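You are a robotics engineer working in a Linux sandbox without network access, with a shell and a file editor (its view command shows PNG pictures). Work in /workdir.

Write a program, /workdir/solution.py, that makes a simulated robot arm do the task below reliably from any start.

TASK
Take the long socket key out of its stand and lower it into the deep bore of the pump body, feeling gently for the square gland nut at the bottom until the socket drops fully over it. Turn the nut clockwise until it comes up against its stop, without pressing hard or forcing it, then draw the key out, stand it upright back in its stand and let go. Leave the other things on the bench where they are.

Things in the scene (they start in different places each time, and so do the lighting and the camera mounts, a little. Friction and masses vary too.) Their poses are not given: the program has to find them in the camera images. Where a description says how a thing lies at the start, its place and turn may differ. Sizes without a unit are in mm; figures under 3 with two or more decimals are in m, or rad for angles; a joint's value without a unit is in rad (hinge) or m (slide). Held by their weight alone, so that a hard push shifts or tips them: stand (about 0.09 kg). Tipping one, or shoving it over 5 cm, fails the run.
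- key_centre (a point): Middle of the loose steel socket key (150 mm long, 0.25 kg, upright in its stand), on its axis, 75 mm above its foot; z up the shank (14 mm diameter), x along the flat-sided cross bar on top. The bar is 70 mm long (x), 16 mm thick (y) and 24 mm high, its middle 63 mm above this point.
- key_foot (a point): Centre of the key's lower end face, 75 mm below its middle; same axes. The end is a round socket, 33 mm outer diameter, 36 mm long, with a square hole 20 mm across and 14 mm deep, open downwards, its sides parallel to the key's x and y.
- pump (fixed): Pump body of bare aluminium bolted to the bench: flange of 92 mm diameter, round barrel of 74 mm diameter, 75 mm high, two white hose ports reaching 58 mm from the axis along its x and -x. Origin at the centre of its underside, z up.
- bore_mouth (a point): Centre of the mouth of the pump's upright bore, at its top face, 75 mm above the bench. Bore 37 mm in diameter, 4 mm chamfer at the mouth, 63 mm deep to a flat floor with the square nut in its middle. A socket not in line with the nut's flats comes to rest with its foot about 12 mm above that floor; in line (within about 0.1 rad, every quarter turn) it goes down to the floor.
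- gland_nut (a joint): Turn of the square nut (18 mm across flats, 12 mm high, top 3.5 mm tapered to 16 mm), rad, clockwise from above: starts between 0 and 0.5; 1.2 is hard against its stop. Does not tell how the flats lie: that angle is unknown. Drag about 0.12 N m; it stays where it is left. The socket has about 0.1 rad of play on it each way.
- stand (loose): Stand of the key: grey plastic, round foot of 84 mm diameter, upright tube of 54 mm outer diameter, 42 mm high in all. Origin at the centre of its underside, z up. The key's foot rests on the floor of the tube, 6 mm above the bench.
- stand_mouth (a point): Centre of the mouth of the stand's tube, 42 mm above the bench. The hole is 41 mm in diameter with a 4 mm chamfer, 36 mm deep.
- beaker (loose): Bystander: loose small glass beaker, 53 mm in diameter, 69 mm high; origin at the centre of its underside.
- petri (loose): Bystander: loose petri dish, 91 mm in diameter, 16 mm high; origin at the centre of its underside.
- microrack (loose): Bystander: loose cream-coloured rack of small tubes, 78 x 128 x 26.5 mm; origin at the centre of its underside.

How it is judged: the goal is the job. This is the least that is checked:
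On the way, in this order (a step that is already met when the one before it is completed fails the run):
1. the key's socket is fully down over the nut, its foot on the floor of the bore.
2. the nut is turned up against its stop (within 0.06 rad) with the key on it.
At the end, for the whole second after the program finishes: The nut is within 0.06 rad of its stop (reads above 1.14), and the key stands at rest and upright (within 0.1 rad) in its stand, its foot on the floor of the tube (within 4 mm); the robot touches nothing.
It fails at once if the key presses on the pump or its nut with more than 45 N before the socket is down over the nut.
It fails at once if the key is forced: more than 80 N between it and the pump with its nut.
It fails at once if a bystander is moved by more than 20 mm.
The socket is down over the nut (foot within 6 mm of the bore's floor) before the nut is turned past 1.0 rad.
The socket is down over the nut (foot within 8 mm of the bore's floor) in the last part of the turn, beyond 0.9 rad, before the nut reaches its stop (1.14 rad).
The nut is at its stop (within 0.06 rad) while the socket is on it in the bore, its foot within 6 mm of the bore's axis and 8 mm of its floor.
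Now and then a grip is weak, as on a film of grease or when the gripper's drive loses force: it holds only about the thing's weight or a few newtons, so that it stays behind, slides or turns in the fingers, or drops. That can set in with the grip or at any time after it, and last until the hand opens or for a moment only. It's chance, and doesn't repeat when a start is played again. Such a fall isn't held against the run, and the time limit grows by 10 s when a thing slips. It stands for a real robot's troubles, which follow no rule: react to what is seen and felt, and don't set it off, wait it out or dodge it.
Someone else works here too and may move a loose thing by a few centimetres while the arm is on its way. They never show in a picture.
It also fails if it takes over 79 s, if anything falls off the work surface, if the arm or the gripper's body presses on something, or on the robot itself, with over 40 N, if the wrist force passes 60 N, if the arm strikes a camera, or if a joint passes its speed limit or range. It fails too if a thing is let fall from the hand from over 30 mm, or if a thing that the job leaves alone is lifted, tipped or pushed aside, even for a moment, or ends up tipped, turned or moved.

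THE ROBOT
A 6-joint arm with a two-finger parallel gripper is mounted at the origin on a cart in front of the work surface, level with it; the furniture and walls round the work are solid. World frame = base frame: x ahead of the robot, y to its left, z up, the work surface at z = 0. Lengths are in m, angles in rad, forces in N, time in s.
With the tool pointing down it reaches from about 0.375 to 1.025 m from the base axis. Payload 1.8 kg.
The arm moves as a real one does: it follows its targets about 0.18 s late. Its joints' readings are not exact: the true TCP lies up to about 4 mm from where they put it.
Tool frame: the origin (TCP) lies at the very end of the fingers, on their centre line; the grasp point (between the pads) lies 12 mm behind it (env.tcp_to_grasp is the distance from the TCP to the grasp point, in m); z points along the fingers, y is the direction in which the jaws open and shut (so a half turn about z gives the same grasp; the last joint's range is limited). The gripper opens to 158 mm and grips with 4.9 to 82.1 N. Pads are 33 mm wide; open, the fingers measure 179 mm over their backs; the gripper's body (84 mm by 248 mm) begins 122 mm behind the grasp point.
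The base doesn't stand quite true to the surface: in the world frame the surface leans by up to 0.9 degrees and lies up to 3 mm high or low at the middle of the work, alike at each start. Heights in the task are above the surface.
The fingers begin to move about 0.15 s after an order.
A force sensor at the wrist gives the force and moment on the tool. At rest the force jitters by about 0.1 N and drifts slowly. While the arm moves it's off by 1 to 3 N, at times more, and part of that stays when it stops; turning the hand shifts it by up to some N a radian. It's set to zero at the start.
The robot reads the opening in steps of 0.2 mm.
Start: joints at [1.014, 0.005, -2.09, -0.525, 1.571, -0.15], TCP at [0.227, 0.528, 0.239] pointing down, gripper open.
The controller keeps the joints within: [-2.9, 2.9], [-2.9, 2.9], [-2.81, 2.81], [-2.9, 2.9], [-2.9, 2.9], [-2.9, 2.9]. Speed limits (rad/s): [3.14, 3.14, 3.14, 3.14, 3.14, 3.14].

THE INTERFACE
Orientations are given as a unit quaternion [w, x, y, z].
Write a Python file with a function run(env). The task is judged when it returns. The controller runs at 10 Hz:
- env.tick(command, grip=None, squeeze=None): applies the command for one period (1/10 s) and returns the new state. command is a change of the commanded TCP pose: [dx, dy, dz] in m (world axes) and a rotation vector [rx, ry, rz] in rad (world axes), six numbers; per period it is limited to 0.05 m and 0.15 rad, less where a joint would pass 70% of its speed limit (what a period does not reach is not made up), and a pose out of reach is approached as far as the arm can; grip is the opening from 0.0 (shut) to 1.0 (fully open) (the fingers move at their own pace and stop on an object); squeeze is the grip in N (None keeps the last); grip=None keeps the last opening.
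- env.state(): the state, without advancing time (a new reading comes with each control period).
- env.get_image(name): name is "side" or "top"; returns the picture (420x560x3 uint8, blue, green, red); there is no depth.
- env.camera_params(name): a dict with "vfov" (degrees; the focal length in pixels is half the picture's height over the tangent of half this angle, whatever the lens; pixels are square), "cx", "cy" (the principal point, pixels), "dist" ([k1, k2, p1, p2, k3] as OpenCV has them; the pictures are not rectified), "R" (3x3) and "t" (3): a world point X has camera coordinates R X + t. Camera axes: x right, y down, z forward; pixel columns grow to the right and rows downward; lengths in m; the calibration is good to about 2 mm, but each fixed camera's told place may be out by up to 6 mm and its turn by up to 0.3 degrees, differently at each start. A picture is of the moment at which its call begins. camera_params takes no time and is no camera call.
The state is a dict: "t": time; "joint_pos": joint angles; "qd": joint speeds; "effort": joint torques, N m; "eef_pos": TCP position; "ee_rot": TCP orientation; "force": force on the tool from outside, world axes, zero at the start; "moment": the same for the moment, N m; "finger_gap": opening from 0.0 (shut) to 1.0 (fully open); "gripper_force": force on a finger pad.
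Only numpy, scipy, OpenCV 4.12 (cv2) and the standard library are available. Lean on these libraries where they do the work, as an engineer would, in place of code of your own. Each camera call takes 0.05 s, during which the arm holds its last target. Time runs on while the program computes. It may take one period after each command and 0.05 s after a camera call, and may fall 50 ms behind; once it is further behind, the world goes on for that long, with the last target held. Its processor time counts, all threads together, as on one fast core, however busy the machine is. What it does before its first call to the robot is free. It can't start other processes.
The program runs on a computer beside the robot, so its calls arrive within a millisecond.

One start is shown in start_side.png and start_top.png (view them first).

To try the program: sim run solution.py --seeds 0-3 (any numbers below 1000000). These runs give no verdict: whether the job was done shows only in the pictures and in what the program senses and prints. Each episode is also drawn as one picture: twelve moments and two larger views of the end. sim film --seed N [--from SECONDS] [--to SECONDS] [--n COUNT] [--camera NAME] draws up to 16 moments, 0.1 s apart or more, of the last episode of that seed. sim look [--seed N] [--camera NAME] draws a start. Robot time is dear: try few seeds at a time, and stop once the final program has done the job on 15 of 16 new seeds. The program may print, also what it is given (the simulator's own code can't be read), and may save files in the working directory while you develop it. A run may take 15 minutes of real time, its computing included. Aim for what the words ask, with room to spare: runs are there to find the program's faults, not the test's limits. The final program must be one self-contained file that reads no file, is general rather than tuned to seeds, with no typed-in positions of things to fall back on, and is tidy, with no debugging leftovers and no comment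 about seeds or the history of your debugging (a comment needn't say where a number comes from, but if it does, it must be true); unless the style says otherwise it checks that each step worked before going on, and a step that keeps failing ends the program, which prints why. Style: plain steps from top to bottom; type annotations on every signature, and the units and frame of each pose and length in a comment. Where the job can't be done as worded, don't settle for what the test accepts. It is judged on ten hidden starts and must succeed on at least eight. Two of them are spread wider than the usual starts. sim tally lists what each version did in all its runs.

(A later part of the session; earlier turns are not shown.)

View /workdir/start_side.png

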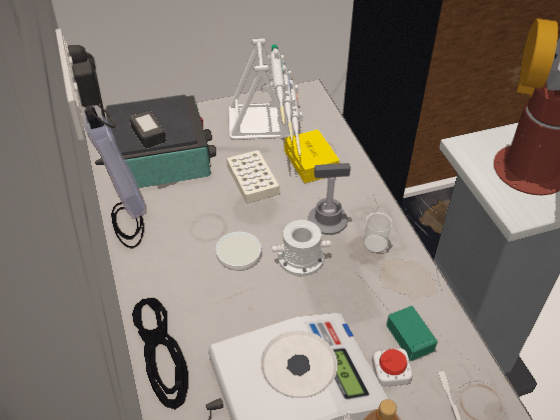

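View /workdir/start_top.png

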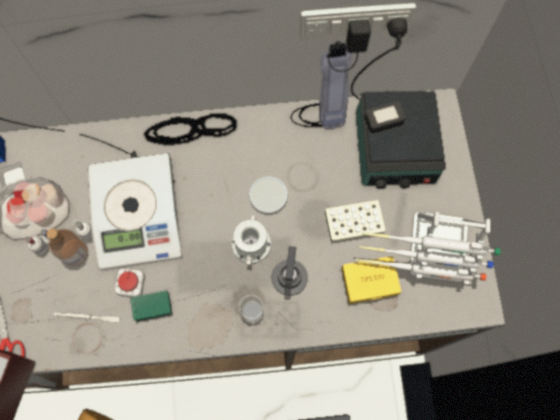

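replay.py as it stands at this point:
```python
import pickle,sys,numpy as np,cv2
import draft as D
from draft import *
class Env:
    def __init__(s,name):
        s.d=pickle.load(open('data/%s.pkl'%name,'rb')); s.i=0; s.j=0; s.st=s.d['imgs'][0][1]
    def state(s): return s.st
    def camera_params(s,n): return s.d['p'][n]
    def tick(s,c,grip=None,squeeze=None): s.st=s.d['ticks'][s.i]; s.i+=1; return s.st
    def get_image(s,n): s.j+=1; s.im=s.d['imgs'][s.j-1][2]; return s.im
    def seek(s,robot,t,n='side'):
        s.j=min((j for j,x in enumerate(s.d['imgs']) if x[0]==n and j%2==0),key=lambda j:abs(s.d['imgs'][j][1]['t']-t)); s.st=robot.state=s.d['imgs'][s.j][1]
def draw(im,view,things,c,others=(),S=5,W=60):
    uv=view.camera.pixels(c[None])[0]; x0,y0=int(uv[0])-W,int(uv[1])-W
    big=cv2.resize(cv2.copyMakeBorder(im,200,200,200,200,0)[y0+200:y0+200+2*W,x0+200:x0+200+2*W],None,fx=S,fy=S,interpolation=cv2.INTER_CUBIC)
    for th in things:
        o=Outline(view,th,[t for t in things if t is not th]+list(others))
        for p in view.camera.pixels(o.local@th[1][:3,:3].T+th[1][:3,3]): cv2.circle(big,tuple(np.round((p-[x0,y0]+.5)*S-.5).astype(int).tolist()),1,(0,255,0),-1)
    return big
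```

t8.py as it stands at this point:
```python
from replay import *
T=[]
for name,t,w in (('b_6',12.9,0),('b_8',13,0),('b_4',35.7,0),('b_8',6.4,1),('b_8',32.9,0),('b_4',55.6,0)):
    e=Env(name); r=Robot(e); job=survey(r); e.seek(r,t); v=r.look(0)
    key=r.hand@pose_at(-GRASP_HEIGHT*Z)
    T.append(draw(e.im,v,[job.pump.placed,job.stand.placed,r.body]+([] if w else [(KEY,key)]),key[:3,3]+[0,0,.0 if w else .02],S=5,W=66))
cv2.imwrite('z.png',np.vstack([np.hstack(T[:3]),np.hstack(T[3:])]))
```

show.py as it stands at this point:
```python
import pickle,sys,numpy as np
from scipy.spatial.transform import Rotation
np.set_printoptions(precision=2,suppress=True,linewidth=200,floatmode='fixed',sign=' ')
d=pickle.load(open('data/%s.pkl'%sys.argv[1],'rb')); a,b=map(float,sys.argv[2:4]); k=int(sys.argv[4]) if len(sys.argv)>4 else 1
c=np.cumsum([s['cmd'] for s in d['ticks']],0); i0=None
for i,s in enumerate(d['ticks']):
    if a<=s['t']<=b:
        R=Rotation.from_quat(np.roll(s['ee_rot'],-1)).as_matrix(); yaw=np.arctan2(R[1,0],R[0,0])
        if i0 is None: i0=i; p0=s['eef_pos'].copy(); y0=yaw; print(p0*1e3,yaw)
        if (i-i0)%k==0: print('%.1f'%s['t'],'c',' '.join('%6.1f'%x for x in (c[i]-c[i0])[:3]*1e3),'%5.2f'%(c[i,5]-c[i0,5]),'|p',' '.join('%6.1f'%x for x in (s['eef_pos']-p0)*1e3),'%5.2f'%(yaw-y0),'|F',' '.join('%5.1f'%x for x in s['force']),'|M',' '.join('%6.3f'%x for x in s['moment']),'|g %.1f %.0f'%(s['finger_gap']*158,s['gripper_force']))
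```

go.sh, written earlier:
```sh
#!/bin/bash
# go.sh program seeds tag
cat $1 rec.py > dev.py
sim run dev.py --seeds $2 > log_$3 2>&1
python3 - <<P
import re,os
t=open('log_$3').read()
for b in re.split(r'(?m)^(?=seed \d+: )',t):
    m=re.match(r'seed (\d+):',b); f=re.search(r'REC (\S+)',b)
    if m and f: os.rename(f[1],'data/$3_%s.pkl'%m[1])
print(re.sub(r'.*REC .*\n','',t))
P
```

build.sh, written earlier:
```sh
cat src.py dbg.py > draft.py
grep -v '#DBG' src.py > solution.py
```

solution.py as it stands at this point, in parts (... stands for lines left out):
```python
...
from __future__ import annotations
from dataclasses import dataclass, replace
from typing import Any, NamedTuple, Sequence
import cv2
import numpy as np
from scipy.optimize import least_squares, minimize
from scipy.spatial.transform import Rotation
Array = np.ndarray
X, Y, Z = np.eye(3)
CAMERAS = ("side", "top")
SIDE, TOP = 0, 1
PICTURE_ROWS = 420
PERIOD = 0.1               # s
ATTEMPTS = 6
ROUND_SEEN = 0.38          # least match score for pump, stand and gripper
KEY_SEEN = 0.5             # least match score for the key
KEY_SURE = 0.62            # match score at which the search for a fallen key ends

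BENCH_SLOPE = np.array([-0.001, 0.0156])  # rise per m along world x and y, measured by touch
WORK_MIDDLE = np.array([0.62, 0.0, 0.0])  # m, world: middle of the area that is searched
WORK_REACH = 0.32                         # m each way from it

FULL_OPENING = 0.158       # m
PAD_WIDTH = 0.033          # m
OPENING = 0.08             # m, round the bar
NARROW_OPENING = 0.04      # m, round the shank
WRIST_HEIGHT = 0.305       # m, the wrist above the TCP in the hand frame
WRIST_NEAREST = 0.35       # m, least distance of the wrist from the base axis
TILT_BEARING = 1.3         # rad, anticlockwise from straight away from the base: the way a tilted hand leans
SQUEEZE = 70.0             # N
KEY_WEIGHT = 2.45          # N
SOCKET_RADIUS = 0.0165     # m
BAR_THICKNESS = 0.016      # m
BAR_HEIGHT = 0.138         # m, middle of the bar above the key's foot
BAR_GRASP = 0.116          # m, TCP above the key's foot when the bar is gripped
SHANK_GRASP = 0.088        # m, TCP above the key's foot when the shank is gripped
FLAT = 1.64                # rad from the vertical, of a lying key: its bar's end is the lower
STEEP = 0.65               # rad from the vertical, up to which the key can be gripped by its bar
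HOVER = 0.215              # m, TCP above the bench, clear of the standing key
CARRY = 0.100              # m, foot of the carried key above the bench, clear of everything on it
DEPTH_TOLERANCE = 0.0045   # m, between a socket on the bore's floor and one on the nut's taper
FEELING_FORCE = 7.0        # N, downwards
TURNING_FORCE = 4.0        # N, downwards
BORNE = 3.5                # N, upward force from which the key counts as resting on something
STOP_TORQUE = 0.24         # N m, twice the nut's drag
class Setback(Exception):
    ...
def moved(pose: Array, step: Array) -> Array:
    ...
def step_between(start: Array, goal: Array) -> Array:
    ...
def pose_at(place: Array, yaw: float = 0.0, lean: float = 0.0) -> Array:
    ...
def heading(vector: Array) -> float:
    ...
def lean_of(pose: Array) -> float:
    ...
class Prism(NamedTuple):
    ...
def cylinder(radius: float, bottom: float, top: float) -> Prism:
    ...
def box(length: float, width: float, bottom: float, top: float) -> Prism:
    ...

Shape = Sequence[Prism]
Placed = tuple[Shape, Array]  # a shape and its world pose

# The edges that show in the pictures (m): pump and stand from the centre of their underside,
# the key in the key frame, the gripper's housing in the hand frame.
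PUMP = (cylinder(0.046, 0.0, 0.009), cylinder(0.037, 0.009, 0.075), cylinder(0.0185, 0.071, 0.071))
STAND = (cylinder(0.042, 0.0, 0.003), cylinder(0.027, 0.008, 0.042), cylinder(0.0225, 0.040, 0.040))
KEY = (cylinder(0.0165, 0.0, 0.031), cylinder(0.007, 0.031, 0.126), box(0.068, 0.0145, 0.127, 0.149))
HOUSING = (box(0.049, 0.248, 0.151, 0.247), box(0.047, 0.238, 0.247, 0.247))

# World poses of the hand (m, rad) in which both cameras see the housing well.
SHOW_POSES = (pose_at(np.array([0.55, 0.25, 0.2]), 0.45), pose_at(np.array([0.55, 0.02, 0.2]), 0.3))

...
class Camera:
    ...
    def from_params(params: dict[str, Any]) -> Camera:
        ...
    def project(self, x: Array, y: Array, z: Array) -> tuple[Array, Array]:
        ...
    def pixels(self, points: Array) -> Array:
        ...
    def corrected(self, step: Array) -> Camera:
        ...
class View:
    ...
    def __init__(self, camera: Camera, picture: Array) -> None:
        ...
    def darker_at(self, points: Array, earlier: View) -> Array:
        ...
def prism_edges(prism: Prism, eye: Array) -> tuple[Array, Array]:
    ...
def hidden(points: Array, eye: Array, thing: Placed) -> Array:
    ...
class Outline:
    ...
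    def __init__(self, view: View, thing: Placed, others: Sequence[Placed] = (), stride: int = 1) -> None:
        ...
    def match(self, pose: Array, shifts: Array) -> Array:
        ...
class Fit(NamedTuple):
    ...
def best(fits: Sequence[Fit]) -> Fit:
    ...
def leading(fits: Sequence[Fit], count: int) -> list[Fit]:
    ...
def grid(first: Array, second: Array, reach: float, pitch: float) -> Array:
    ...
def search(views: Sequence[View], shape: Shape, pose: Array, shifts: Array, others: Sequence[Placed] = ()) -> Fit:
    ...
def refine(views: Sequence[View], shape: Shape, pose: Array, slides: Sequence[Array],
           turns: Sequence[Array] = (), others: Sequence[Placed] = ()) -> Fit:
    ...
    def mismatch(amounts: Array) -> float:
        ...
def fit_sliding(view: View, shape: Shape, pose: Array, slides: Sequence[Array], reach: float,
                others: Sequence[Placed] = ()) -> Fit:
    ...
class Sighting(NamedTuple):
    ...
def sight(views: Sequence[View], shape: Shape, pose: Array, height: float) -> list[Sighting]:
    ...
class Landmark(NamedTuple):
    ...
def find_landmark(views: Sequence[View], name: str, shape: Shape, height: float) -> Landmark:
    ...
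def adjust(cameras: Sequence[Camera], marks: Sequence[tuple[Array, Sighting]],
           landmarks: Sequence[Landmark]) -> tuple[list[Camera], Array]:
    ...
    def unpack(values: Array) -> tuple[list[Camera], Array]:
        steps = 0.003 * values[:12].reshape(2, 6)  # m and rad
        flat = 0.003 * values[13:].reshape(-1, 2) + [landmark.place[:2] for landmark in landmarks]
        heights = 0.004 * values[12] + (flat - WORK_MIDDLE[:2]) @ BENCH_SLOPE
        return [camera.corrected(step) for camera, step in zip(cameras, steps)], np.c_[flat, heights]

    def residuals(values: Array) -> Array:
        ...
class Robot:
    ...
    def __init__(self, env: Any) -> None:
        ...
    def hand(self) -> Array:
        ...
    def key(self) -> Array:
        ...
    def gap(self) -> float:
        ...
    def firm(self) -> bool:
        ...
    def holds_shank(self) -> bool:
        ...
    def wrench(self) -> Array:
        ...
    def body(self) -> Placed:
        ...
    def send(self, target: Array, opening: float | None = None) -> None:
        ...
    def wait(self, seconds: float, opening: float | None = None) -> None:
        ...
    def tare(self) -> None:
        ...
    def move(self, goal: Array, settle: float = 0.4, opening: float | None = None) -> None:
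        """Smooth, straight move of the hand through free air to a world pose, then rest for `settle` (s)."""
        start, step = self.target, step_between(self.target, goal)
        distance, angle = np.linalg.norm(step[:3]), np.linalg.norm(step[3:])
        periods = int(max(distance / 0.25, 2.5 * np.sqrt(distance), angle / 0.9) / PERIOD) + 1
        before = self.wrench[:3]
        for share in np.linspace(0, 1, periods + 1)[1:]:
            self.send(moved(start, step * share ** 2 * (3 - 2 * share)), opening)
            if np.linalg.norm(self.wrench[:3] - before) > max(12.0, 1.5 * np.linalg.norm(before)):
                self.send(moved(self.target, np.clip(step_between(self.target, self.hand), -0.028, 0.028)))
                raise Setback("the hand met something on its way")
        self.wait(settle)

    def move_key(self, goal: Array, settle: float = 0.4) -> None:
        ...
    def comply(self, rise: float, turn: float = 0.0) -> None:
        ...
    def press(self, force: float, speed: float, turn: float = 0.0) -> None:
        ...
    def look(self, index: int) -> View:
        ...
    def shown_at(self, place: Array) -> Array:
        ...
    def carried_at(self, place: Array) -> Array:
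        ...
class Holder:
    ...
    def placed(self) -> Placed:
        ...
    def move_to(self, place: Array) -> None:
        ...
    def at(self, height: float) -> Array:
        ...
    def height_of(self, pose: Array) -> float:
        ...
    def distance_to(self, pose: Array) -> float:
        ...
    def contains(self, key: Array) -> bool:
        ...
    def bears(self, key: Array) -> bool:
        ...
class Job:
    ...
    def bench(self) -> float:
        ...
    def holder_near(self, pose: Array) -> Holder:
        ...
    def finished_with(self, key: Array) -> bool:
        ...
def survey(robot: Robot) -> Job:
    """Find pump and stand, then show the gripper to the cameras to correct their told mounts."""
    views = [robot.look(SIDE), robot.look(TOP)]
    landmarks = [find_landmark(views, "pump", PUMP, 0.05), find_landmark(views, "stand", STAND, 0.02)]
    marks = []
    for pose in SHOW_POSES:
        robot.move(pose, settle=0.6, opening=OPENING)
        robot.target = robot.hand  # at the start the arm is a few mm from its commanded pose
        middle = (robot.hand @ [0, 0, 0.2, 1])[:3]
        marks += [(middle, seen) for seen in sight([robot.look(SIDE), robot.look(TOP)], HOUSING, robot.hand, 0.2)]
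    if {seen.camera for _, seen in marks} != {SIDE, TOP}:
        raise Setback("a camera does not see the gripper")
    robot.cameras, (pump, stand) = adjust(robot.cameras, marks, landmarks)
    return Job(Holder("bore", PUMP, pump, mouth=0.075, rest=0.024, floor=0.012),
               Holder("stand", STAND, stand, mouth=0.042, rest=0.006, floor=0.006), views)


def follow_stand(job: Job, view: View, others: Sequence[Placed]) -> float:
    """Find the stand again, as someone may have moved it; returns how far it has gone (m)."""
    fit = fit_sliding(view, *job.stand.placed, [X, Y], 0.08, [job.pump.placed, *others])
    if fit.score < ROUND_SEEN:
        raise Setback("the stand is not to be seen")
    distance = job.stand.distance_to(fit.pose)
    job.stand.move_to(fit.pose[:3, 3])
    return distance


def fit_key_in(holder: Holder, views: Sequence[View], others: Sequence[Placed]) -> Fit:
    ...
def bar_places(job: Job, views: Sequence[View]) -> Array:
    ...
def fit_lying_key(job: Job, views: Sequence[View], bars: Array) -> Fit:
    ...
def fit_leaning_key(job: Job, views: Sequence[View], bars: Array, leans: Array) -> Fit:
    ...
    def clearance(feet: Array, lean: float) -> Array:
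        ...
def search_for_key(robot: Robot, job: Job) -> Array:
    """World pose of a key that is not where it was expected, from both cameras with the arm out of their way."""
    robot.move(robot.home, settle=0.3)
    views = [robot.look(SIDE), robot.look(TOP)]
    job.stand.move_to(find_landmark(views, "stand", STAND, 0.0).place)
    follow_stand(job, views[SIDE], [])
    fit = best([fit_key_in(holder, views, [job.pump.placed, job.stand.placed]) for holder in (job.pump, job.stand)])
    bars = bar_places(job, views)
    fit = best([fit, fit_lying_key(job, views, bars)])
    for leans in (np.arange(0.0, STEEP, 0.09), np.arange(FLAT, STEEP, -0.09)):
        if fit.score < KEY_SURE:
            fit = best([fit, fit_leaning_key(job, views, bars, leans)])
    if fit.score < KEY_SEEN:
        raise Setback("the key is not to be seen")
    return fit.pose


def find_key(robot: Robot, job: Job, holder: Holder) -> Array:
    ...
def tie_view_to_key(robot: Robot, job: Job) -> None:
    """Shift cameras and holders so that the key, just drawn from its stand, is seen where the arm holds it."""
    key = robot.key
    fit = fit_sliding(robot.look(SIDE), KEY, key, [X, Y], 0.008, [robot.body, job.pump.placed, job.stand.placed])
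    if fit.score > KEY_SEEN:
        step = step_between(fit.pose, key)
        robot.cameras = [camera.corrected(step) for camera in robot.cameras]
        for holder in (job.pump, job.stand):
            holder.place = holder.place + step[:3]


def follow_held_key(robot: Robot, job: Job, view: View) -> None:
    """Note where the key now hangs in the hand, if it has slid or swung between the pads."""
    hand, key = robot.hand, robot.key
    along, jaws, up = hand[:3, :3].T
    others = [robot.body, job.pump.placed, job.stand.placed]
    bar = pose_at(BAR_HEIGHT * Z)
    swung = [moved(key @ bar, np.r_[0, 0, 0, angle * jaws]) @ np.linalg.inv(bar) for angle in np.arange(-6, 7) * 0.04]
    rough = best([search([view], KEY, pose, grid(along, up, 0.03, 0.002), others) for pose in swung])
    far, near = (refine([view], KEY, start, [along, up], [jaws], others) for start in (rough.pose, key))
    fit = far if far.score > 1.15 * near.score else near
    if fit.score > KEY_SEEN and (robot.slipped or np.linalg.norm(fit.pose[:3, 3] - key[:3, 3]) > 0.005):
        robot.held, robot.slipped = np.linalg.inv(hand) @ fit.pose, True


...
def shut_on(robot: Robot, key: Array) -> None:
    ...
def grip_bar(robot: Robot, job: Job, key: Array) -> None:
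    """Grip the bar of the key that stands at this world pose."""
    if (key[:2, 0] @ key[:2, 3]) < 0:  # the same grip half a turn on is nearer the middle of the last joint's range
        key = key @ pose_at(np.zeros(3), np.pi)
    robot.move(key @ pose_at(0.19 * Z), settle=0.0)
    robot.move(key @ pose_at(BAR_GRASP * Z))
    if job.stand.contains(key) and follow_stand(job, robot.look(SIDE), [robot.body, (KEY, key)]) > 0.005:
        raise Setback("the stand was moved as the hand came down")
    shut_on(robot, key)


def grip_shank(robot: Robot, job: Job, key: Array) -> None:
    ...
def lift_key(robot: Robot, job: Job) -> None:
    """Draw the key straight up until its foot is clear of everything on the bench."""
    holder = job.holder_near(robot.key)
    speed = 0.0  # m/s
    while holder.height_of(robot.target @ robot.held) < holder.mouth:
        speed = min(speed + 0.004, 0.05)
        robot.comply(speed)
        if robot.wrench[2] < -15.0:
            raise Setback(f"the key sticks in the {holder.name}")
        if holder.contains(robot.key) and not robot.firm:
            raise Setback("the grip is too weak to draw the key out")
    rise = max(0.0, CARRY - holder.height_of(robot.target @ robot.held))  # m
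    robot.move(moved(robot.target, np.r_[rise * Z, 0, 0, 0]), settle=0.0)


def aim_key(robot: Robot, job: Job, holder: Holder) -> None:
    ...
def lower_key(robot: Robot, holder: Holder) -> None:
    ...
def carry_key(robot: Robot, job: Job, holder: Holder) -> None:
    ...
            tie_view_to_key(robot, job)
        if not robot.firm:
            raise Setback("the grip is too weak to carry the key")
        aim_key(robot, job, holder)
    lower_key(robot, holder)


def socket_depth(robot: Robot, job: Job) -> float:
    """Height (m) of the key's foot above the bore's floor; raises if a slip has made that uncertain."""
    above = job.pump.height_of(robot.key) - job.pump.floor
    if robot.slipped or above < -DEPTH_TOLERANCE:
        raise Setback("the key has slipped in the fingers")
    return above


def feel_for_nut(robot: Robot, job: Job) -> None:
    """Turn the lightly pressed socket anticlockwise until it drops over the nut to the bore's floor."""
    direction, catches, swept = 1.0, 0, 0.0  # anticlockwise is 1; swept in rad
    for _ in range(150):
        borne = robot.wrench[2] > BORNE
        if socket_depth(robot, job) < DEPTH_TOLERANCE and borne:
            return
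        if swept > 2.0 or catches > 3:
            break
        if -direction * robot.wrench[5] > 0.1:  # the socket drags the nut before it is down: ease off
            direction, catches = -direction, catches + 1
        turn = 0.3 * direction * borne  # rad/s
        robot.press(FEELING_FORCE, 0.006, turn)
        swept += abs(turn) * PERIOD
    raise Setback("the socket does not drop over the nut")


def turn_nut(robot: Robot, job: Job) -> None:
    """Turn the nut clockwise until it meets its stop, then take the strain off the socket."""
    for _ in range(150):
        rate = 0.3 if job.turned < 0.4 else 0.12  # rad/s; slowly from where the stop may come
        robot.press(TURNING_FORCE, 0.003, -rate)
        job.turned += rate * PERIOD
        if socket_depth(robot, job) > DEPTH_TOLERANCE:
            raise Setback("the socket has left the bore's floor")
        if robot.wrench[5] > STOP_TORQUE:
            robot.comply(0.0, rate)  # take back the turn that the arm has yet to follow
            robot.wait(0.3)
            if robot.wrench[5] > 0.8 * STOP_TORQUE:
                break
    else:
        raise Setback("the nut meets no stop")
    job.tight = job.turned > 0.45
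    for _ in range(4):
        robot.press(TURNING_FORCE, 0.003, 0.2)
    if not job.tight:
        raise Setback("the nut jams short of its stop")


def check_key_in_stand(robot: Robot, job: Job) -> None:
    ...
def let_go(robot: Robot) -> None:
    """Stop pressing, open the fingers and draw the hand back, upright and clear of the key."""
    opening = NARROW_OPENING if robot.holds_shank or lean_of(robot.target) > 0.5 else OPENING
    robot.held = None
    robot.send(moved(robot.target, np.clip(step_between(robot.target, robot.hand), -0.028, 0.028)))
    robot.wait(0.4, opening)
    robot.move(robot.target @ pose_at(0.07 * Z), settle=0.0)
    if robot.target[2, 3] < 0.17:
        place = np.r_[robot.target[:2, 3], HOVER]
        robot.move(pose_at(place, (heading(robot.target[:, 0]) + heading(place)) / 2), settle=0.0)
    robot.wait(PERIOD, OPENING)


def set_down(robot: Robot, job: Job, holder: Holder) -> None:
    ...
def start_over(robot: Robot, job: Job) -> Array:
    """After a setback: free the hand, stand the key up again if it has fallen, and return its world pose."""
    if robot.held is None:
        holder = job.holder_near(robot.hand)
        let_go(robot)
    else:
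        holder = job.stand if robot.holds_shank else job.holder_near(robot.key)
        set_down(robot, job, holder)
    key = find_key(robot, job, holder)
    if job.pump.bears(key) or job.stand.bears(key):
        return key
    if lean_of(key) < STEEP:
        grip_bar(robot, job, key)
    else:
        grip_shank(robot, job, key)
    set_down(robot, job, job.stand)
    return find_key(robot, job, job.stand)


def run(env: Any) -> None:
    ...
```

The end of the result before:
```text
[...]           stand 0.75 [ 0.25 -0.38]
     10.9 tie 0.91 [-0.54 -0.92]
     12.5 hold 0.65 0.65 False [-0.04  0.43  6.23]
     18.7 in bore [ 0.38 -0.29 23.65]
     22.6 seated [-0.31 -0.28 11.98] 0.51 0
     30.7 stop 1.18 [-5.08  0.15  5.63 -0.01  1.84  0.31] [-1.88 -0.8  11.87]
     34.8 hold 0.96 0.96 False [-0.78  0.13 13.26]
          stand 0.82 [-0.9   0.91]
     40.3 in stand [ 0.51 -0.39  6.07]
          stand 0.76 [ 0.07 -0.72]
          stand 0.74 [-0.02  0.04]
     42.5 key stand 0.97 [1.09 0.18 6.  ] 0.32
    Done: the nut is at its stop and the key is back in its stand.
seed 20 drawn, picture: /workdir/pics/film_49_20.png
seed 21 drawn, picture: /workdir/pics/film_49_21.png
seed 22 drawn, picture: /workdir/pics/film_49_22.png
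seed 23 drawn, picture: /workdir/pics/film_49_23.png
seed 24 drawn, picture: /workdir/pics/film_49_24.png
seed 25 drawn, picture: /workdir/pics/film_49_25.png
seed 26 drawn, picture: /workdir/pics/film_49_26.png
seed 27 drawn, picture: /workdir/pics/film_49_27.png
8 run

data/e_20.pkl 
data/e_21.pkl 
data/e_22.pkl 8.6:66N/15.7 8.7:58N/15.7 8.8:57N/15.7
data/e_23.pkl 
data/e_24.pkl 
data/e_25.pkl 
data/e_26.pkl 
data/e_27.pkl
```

```bash
cd /workdir; cat > t8.py <<'E'
from replay import *
T=[]
for name,ts in (('e_23',(0,6.3,12.6,34.8)),('e_25',(0,6.5,11.5,36.5))):
    e=Env(name); r=Robot(e); job=survey(r)
    for t in ts:
        e.seek(r,t); v=r.look(0); key=r.hand@pose_at(-.116*Z)
        T.append(draw(e.im,v,[job.stand.placed]+([(KEY,key)] if r.gap<.02 else []),job.stand.at(.06),[r.body],S=5,W=50))
cv2.imwrite('z.png',np.vstack([np.hstack(T[:4]),np.hstack(T[4:])]))
E
python3 t8.py; python3 show.py e_21 18.9 24.2 2
```

View /workdir/z.png

```text
      pump [[0.79, 0.83], [0.39, 0.6], [0.45], []]
      stand [[0.67, 0.63], [0.48, 0.53], [0.6, 0.48], [0.44]]
  4.8 survey 4 [600.19 -99.17  -2.02] [551.43 145.84   1.85]
      pump [[0.91, 0.77], [0.41, 0.6], [0.48], [0.42]]
      stand [[0.67, 0.6], [0.47, 0.49], [0.39, 0.62], [0.5]]
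  4.8 survey 4 [515.3  -69.01  -3.27] [501.2  194.78   0.86]
[574.49 -43.29 136.36] 0.42126591137816344
18.9 c    0.0    0.0    0.0  0.00 |p    0.0    0.0    0.0  0.00 |F   0.7  -0.8  -2.1 |M -0.198 -0.281 -0.004 |g 15.7 70
19.1 c    0.0    0.0   -1.2  0.00 |p    0.2   -0.1   -0.9 -0.00 |F   0.6  -0.6  -0.0 |M -0.173 -0.119 -0.021 |g 15.7 70
19.3 c    0.0   -0.0   -1.5  0.03 |p    0.5   -0.1   -1.5  0.00 |F  -0.6  -0.7   3.7 |M -0.161  0.325 -0.071 |g 15.7 70
19.5 c    0.0   -0.0   -1.4  0.03 |p    0.6   -0.1   -1.7  0.04 |F  -0.7  -0.4   5.9 |M -0.156  0.494 -0.123 |g 15.7 70
19.7 c   -0.0    0.0   -1.3 -0.03 |p   -0.1    0.1   -2.6  0.02 |F   2.2  -0.9  -0.2 |M -0.384 -0.721 -0.125 |g 15.7 70
19.9 c    0.2   -0.0   -2.0 -0.03 |p   -0.3    0.2   -3.0 -0.02 |F   3.0  -1.5  -2.4 |M -0.484 -0.992 -0.076 |g 15.7 70
20.1 c    0.3   -0.1   -2.8 -0.03 |p   -0.2    0.1   -3.5 -0.03 |F   2.4  -1.3  -0.6 |M -0.446 -0.832 -0.090 |g 15.7 70
20.3 c    0.4   -0.2   -3.2 -0.03 |p    0.1    0.1   -4.1 -0.03 |F   1.5  -1.5   0.3 |M -0.443 -0.537 -0.112 |g 15.7 70
20.5 c    0.5   -0.2   -3.5 -0.03 |p   -0.0    0.1   -4.6 -0.03 |F   1.9  -1.6   0.1 |M -0.472 -0.670 -0.110 |g 15.7 70
20.7 c    0.5   -0.3   -3.8 -0.03 |p   -0.0    0.1   -5.0 -0.03 |F   1.7  -1.4   0.2 |M -0.478 -0.638 -0.101 |g 15.7 70
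20.9 c    0.6   -0.4   -4.1 -0.03 |p    0.0    0.1   -5.3 -0.03 |F   1.7  -1.7   0.2 |M -0.475 -0.592 -0.117 |g 15.7 70
21.1 c    0.7   -0.4   -4.4 -0.03 |p    0.1    0.1   -5.7 -0.03 |F   1.6  -1.3   0.4 |M -0.478 -0.550 -0.107 |g 15.7 70
21.3 c    0.7   -0.5   -4.7 -0.03 |p    0.1    0.1   -6.0 -0.03 |F   1.5  -1.4   0.3 |M -0.480 -0.514 -0.113 |g 15.7 70
21.5 c    0.8   -0.5   -5.0 -0.03 |p    0.2    0.1   -6.3 -0.03 |F   1.2  -1.4   0.3 |M -0.471 -0.454 -0.126 |g 15.7 70
21.7 c    0.8   -0.5   -5.3 -0.03 |p    0.2    0.1   -6.6 -0.03 |F   1.0  -1.2   0.5 |M -0.462 -0.385 -0.121 |g 15.7 70
21.9 c    0.8   -0.5   -5.6 -0.03 |p    0.2    0.1   -6.9 -0.03 |F   1.0  -1.3   0.3 |M -0.461 -0.360 -0.102 |g 15.7 70
22.1 c    0.8   -0.5   -5.9 -0.03 |p    0.2    0.1   -7.2 -0.03 |F   1.1  -1.4   0.3 |M -0.455 -0.308 -0.122 |g 15.7 70
22.3 c    0.8   -0.5   -6.2 -0.03 |p    0.3    0.1   -7.5 -0.03 |F   1.0  -1.4   0.1 |M -0.452 -0.300 -0.111 |g 15.7 70
22.5 c    0.8   -0.5   -6.5 -0.03 |p    0.3    0.1   -7.8 -0.03 |F   0.8  -1.4   0.0 |M -0.451 -0.248 -0.116 |g 15.7 70
22.7 c    0.8   -0.5   -6.8 -0.03 |p    0.3    0.1   -8.1 -0.03 |F   0.8  -1.4  -0.1 |M -0.442 -0.221 -0.112 |g 15.7 70
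22.9 c    0.8   -0.5   -7.1 -0.03 |p    0.3   -0.1   -8.4 -0.03 |F   0.5  -1.1   0.1 |M -0.326 -0.195 -0.106 |g 15.7 70
23.1 c    0.8   -0.5   -7.4 -0.03 |p    0.3   -0.1   -8.7 -0.03 |F   0.7  -1.1   0.2 |M -0.320 -0.180 -0.114 |g 15.7 70
23.3 c    0.8   -0.5   -7.8 -0.03 |p    0.3   -0.1   -9.0 -0.03 |F   0.4  -1.0   0.1 |M -0.316 -0.151 -0.118 |g 15.7 70
23.5 c    0.8   -0.5   -8.1 -0.03 |p    0.3   -0.1   -9.3 -0.03 |F   0.6  -1.0   0.2 |M -0.304 -0.134 -0.112 |g 15.7 70
23.7 c    0.8   -0.5   -8.4 -0.03 |p    0.3   -0.1   -9.6 -0.03 |F   0.5  -0.8   0.1 |M -0.307 -0.110 -0.109 |g 15.7 70
23.9 c    0.8   -0.5   -8.7 -0.03 |p    0.3   -0.1   -9.9 -0.03 |F   0.4  -0.9   0.3 |M -0.297 -0.093 -0.114 |g 15.7 70
24.1 c    0.8   -0.5   -8.8 -0.06 |p    0.5   -0.2  -10.0 -0.03 |F  -0.6  -0.8   1.9 |M -0.245  0.232 -0.115 |g 15.7 70
```

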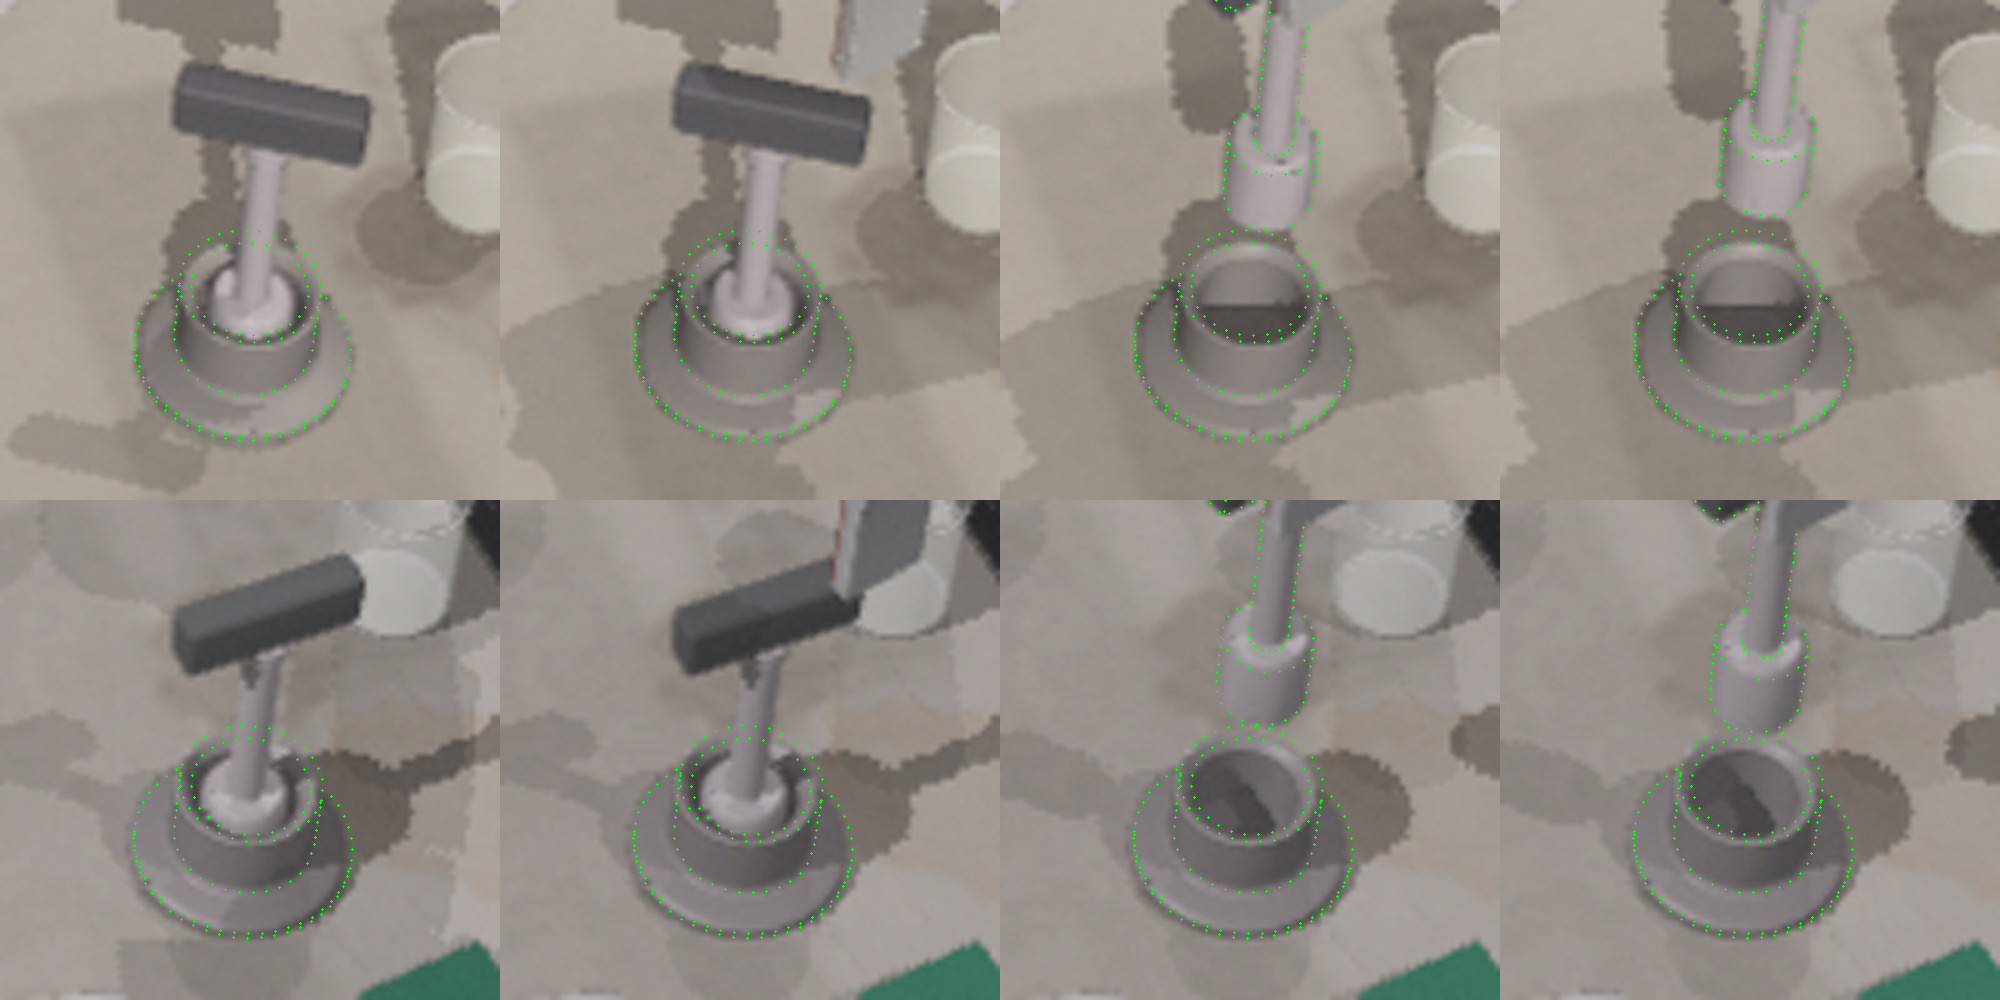

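```bash
cd /workdir; cat > t12.py <<'E'
from replay import *
import glob
D.dbg=lambda *a:None
S=[]
for f in sorted(glob.glob('data/start*.pkl'))+sorted(glob.glob('data/e_*.pkl')):
    d=pickle.load(open(f,'rb'))
    if 'imgs' in d: V=[View(Camera.from_params(d['p'][n]),np.mean([x[2] for x in d['imgs'][i:i+2]],0,dtype=np.float32)) for i,n in ((0,'side'),(2,'top'))]
    else: V=[View(Camera.from_params(d[n+'_p']),np.mean(d[n][:2],0,dtype=np.float32)) for n in CAMERAS]
    p=find_landmark(V,'s',STAND,0).place; s=fit_sliding(V[0],STAND,pose_at(p),[X,Y],.02).pose
    k=fit_key_in(Holder('s',STAND,s[:3,3],.042,.006,.006),V[:1],[(STAND,s)]); S.append((V[0],k.pose))
c=cylinder
for tag,sh in dict(now=STAND,
  a=(c(.042,0,.003),c(.027,.008,.042),c(.0205,.038,.038)),
  b=(c(.042,0,.003),c(.027,.008,.042),c(.0245,.042,.042)),
  c=(c(.042,0,.003),c(.027,.008,.042),c(.0245,.042,.042),c(.0205,.038,.038)),
  d=(c(.042,0,0),c(.027,.008,.042),c(.0205,.038,.038)),
  e=(c(.042,0,0),c(.027,.008,.042),c(.0225,.04,.04)),
  f=(c(.042,0,0),c(.027,.006,.042),c(.0245,.042,.042),c(.0205,.038,.038)),
  g=(c(.042,0,.008),c(.027,.008,.042),c(.0225,.04,.04)),
  h=(c(.042,0,.001),c(.0265,.008,.041),c(.0215,.039,.039)),
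  i=(c(.042,0,.001),c(.027,.008,.042)),
  j=(c(.042,0,.001),c(.0265,.007,.042),c(.0235,.041,.041))).items():
    R=[]
    for v,k in S:
        p=pose_at(k[:3,3]+[0,.002,-.006]); f=fit_sliding(v,sh,p,[X,Y],.012); g=grid(X,Y,.008,.001); sc=Outline(v,(sh,f.pose)).match(f.pose,g)
        R.append([*(f.pose-p)[:2,3]*1e3,f.score,sc[np.linalg.norm(g,axis=1)>.0035].max()/f.score])
    R=np.array(R); print(tag,R.mean(0),R.std(0),'worst',np.abs(R[:,:2]-R[:,:2].mean(0)).max(0),R[:,2].min().round(2),R[:,3].max().round(2))
E
OMP_NUM_THREADS=1 python3 t12.py
```

```text
now [0.86 0.92 0.89 0.78] [0.78 1.49 0.1  0.07] worst [3.   6.66] 0.67 0.96
a [0.89 0.88 0.88 0.78] [0.82 1.12 0.1  0.07] worst [2.77 4.55] 0.62 1.01
b [0.86 0.92 0.89 0.78] [0.78 1.4  0.11 0.06] worst [2.44 6.21] 0.68 0.96
c [0.99 1.03 0.83 0.8 ] [0.9  1.25 0.09 0.05] worst [2.52 4.82] 0.6 0.96
d [ 0.47 -0.04  0.81  0.78] [0.77 1.45 0.09 0.06] worst [2.58 5.9 ] 0.58 0.96
e [0.46 0.08 0.81 0.79] [0.78 1.45 0.09 0.06] worst [2.83 6.19] 0.63 0.91
f [0.53 0.11 0.74 0.83] [0.89 1.5  0.08 0.05] worst [2.7  5.75] 0.54 0.98
g [0.61 0.13 0.84 0.85] [0.62 0.76 0.09 0.04] worst [1.41 2.39] 0.67 0.91
h [0.5  0.12 0.92 0.74] [0.86 1.36 0.11 0.07] worst [3.23 5.86] 0.7 0.94
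i [0.5  0.2  1.   0.73] [0.77 1.41 0.12 0.07] worst [2.71 6.21] 0.75 0.93
j [0.58 0.39 0.88 0.77] [0.89 1.41 0.1  0.06] worst [3.39 6.01] 0.68 0.92
```

```bash
cd /workdir; python3 - <<'E'
exec(open('ed.py').read())
rep("STAND = (cylinder(0.042, 0.0, 0.003)","STAND = (cylinder(0.042, 0.0, 0.008)")
rep('''    fit = fit_sliding(view, *job.stand.placed, [X, Y], 0.08, [job.pump.placed, *others])
''','''    near, far = (fit_sliding(view, *job.stand.placed, [X, Y], reach, [job.pump.placed, *others])
                 for reach in (0.006, 0.08))
    fit = far if far.score > CLEARLY * near.score else near
''')
rep("far.score > 1.15 * near.score","far.score > CLEARLY * near.score")
rep("\nBENCH_SLOPE","CLEARLY = 1.15             # ratio of scores at which a thing is taken to have moved\n\nBENCH_SLOPE")
rep("[robot.body, (KEY, key)]) > 0.005","[robot.body, (KEY, key)]) > 0.008")
rep("KEY, key, [X, Y], 0.008,","KEY, key, [X, Y], 0.03,")
rep('''    if fit.score > KEY_SEEN:
        step = step_between(fit.pose, key)
''','''    step = step_between(fit.pose, key)
    if fit.score > KEY_SEEN and np.linalg.norm(step) < 0.005:  # m; any more is a slip, not the cameras' error
''')
rep('''                self.send(moved(self.target, np.clip(step_between(self.target, self.hand), -0.028, 0.028)))
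''','''                self.halt()
''')
rep('''    robot.send(moved(robot.target, np.clip(step_between(robot.target, robot.hand), -0.028, 0.028)))
''','''    robot.halt()
''')
rep('''    def tare(''','''    def halt(self) -> None:
        """Command the hand to stay where it is, as nearly as one period's step allows."""
        self.send(moved(self.target, np.clip(step_between(self.target, self.hand), -0.028, 0.028)))

    def tare(''')
cut("def feel_for_nut","def turn_nut",'''def feel_for_nut(robot: Robot, job: Job) -> None:
    """Turn the lightly pressed socket anticlockwise until it drops over the nut and rests on the bore's floor."""
    direction, catches, swept = 1.0, 0, 0.0  # anticlockwise is 1; swept in rad
    heights = []  # m above the floor, one for each period
    while swept < 2.0 and catches <= 3 and len(heights) < 150:
        heights.append(socket_height(robot, job))
        borne, twist = robot.wrench[2] > BORNE, robot.wrench[5]  # twist in N m, anticlockwise
        down = heights[-1] < DEPTH_TOLERANCE
        if down and borne and len(heights) > 3 and heights[-4] - heights[-1] < 0.0003:
            dbg(robot, 'seated', (robot.key[:3, 3] - job.pump.place) * 1e3, swept, catches)  #DBG
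            return
        if -direction * twist > 0.1:  # the socket drags the nut before it is down
            direction, catches = -direction, catches + 1
        turn = 0.3 * direction if borne and not down else 0.8 * twist  # rad/s; sinking, it gives way to the nut
        robot.press(FEELING_FORCE, 0.006, turn)
        swept += abs(turn) * PERIOD
    raise Setback("the socket does not drop over the nut")


''')
s=s.replace("socket_depth","socket_height")
rep('''        holder = job.stand if robot.holds_shank else job.holder_near(robot.key)
''','''        holder = job.holder_near(robot.key)
        if robot.holds_shank or (robot.firm and not holder.contains(robot.key)):
            holder = job.stand
''')
rep('''    views = [robot.look(SIDE), robot.look(TOP)]
    landmarks =''','''    robot.move(robot.home, settle=0.0)
    views = [robot.look(SIDE), robot.look(TOP)]
    landmarks =''')
save()
E
sh build.sh; cat > fake.py <<'E'


# ---- development only: report a weak pad force at chosen moments
_run0 = run
def run(env):
    S={'turn':0,'side':0,'up':0,'done':set(),'x':None}
    class P:
        tcp_to_grasp=env.tcp_to_grasp
        def tick(s,c,grip=None,squeeze=None):
            st=dict(env.tick(c,grip=grip,squeeze=squeeze))
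            if st['gripper_force']>50:
                low=st['eef_pos'][2]<.135; ev=None
                if low and c[5]<-.01: S['turn']+=1
                if np.hypot(c[0],c[1])>.006: ev='out' if S['turn']==0 else 'back'
                if S['turn']==25: ev='turn'
                if S['turn']>30 and c[2]>.003 and .15<st['eef_pos'][2]<.17: ev='draw'
                if ev in EVENTS and ev not in S['done']: S['done'].add(ev); st['gripper_force']=20.; print('FAKE',ev,st['t'])
            return st
        def state(s): return env.state()
        def camera_params(s,n): return env.camera_params(n)
        def get_image(s,n): return env.get_image(n)
    _run0(P())
E
(cat draft.py; echo "EVENTS=('out','turn','back')"; cat fake.py) > f.py; ./go.sh f.py 23 f | grep -v '\[\[';(cat draft.py; echo "EVENTS=('out','draw')"; cat fake.py) > f.py; ./go.sh f.py 21 f | grep -v '\[\['
python3 - <<'E'
import pickle,cv2,numpy as np
d=pickle.load(open('/workdir/data/start00.pkl','rb'))
cv2.imwrite('/workdir/z.png',np.hstack([cv2.resize(d['side'][0][30:210,200:360],None,fx=4,fy=4),cv2.resize(d['top'][0][150:330,350:510],None,fx=4,fy=4)]))
E
```

View /workdir/z.png

```text
seed 23: ran (54.45 s, 0.15 s of it while the program computed)
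  peaks (forces smoothed over 0.04 s; joint_speed as a share of its limit): {'wrist_N': 10.98, 'joint_speed': 0.4}
  printed:
      5.0 survey 4 [ 599.85 -100.04   -4.3 ] [551.24 147.93  -0.38]
          stand 0.58 [0.34 0.19]
      6.5 key stand 0.84 [-0.88 -1.07  6.  ] -0.55
          stand 0.65 [-0.21  0.46]
     12.8 tie 0.59 [2. 0.]
    FAKE out 13.05
     14.6 hold 0.65 0.66 True [-5.91 -2.32 32.31]
     15.2 hold 0.63 0.63 True [-0.06  0.38 -4.49]
     21.8 in bore [-0.99 -2.88 21.77]
    21.8 s: the key has slipped in the fingers
     23.8 key bore 0.83 [ 0.4  -1.74 12.  ] 0.53
     26.4 in bore [ 0.91 -2.13 11.97]
     26.8 seated [ 1.25 -2.27 11.93] 0.0 0
    FAKE turn 29.25
    29.2 s: the key has slipped in the fingers
     31.6 key bore 0.85 [-0.15 -1.06 12.  ] 0.04
     34.4 in bore [ 0.02 -1.56 12.  ]
     34.6 seated [ 0.55 -1.7  11.96] 0.01 0
     41.2 stop 1.3 [-4.26  4.23  6.1   1.76  1.41  0.34] [-0.07 -1.85 13.88]
    FAKE back 44.15
     45.6 hold 0.61 0.6 True [  0.9    0.28 -11.21]
          stand 0.71 [-0.06 -0.59]
     50.9 in stand [ 0.4  -0.3   6.34]
          stand 0.66 [-0.36 -4.96]
          stand 0.57 [0.2  0.19]
     53.0 key stand 0.9 [-0.2   5.13  6.  ] 0.34
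    Done: the nut is at its stop and the key is back in its stand.
seed 23 drawn, picture: /workdir/pics/film_50_23.png
1 run

seed 21: ran (55.46 s, 0.16 s of it while the program computed)
  peaks (forces smoothed over 0.04 s; joint_speed as a share of its limit): {'wrist_N': 14.76, 'joint_speed': 0.4}
  printed:
      5.0 survey 4 [575.02 -42.06  -1.45] [533.04 145.67   1.52]
          stand 0.78 [ 0.16 -0.32]
      6.5 key stand 1.05 [-0.33 -0.99  6.  ] 0.21
          stand 0.93 [ 0.5  -0.18]
     11.3 tie 1.05 [-0.1   0.36]
    FAKE out 11.5583
     12.9 hold 0.84 0.84 True [-1.62 -0.32 12.93]
     19.1 in bore [ 0.44 -0.61 23.52]
    19.1 s: the key has slipped in the fingers
     21.0 key bore 0.97 [ 2.5  -1.38 12.  ] 0.15
     23.6 in bore [ 2.96 -1.36 11.98]
     23.9 seated [ 3.58 -1.45 11.95] 0.0 0
     30.0 stop 0.94 [-5.45  0.37  6.17  0.16  2.06  0.36] [ 1.45 -1.87 11.94]
    FAKE draw 31.6583
    31.7 s: the grip is too weak to draw the key out
     35.8 in bore [ 0.28 -2.03 11.95]
     38.8 key bore 1.04 [-0.04  0.04 12.  ] -0.68
     45.9 hold 1.05 1.05 False [-1.65 -0.18 22.36]
          stand 0.82 [0.71 3.56]
     46.6 hold 1.03 1.06 False [-1.5   0.2  22.78]
          stand 0.79 [ 0.04 -0.07]
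     51.9 in stand [ 0.74 -0.04  6.04]
          stand 0.83 [-2.03 -3.64]
          stand 0.77 [2.19 3.84]
     54.1 key stand 1.09 [-0.18 -1.64  6.  ] 0.31
    Done: the nut is at its stop and the key is back in its stand.
seed 21 drawn, picture: /workdir/pics/film_51_21.png
1 run
```

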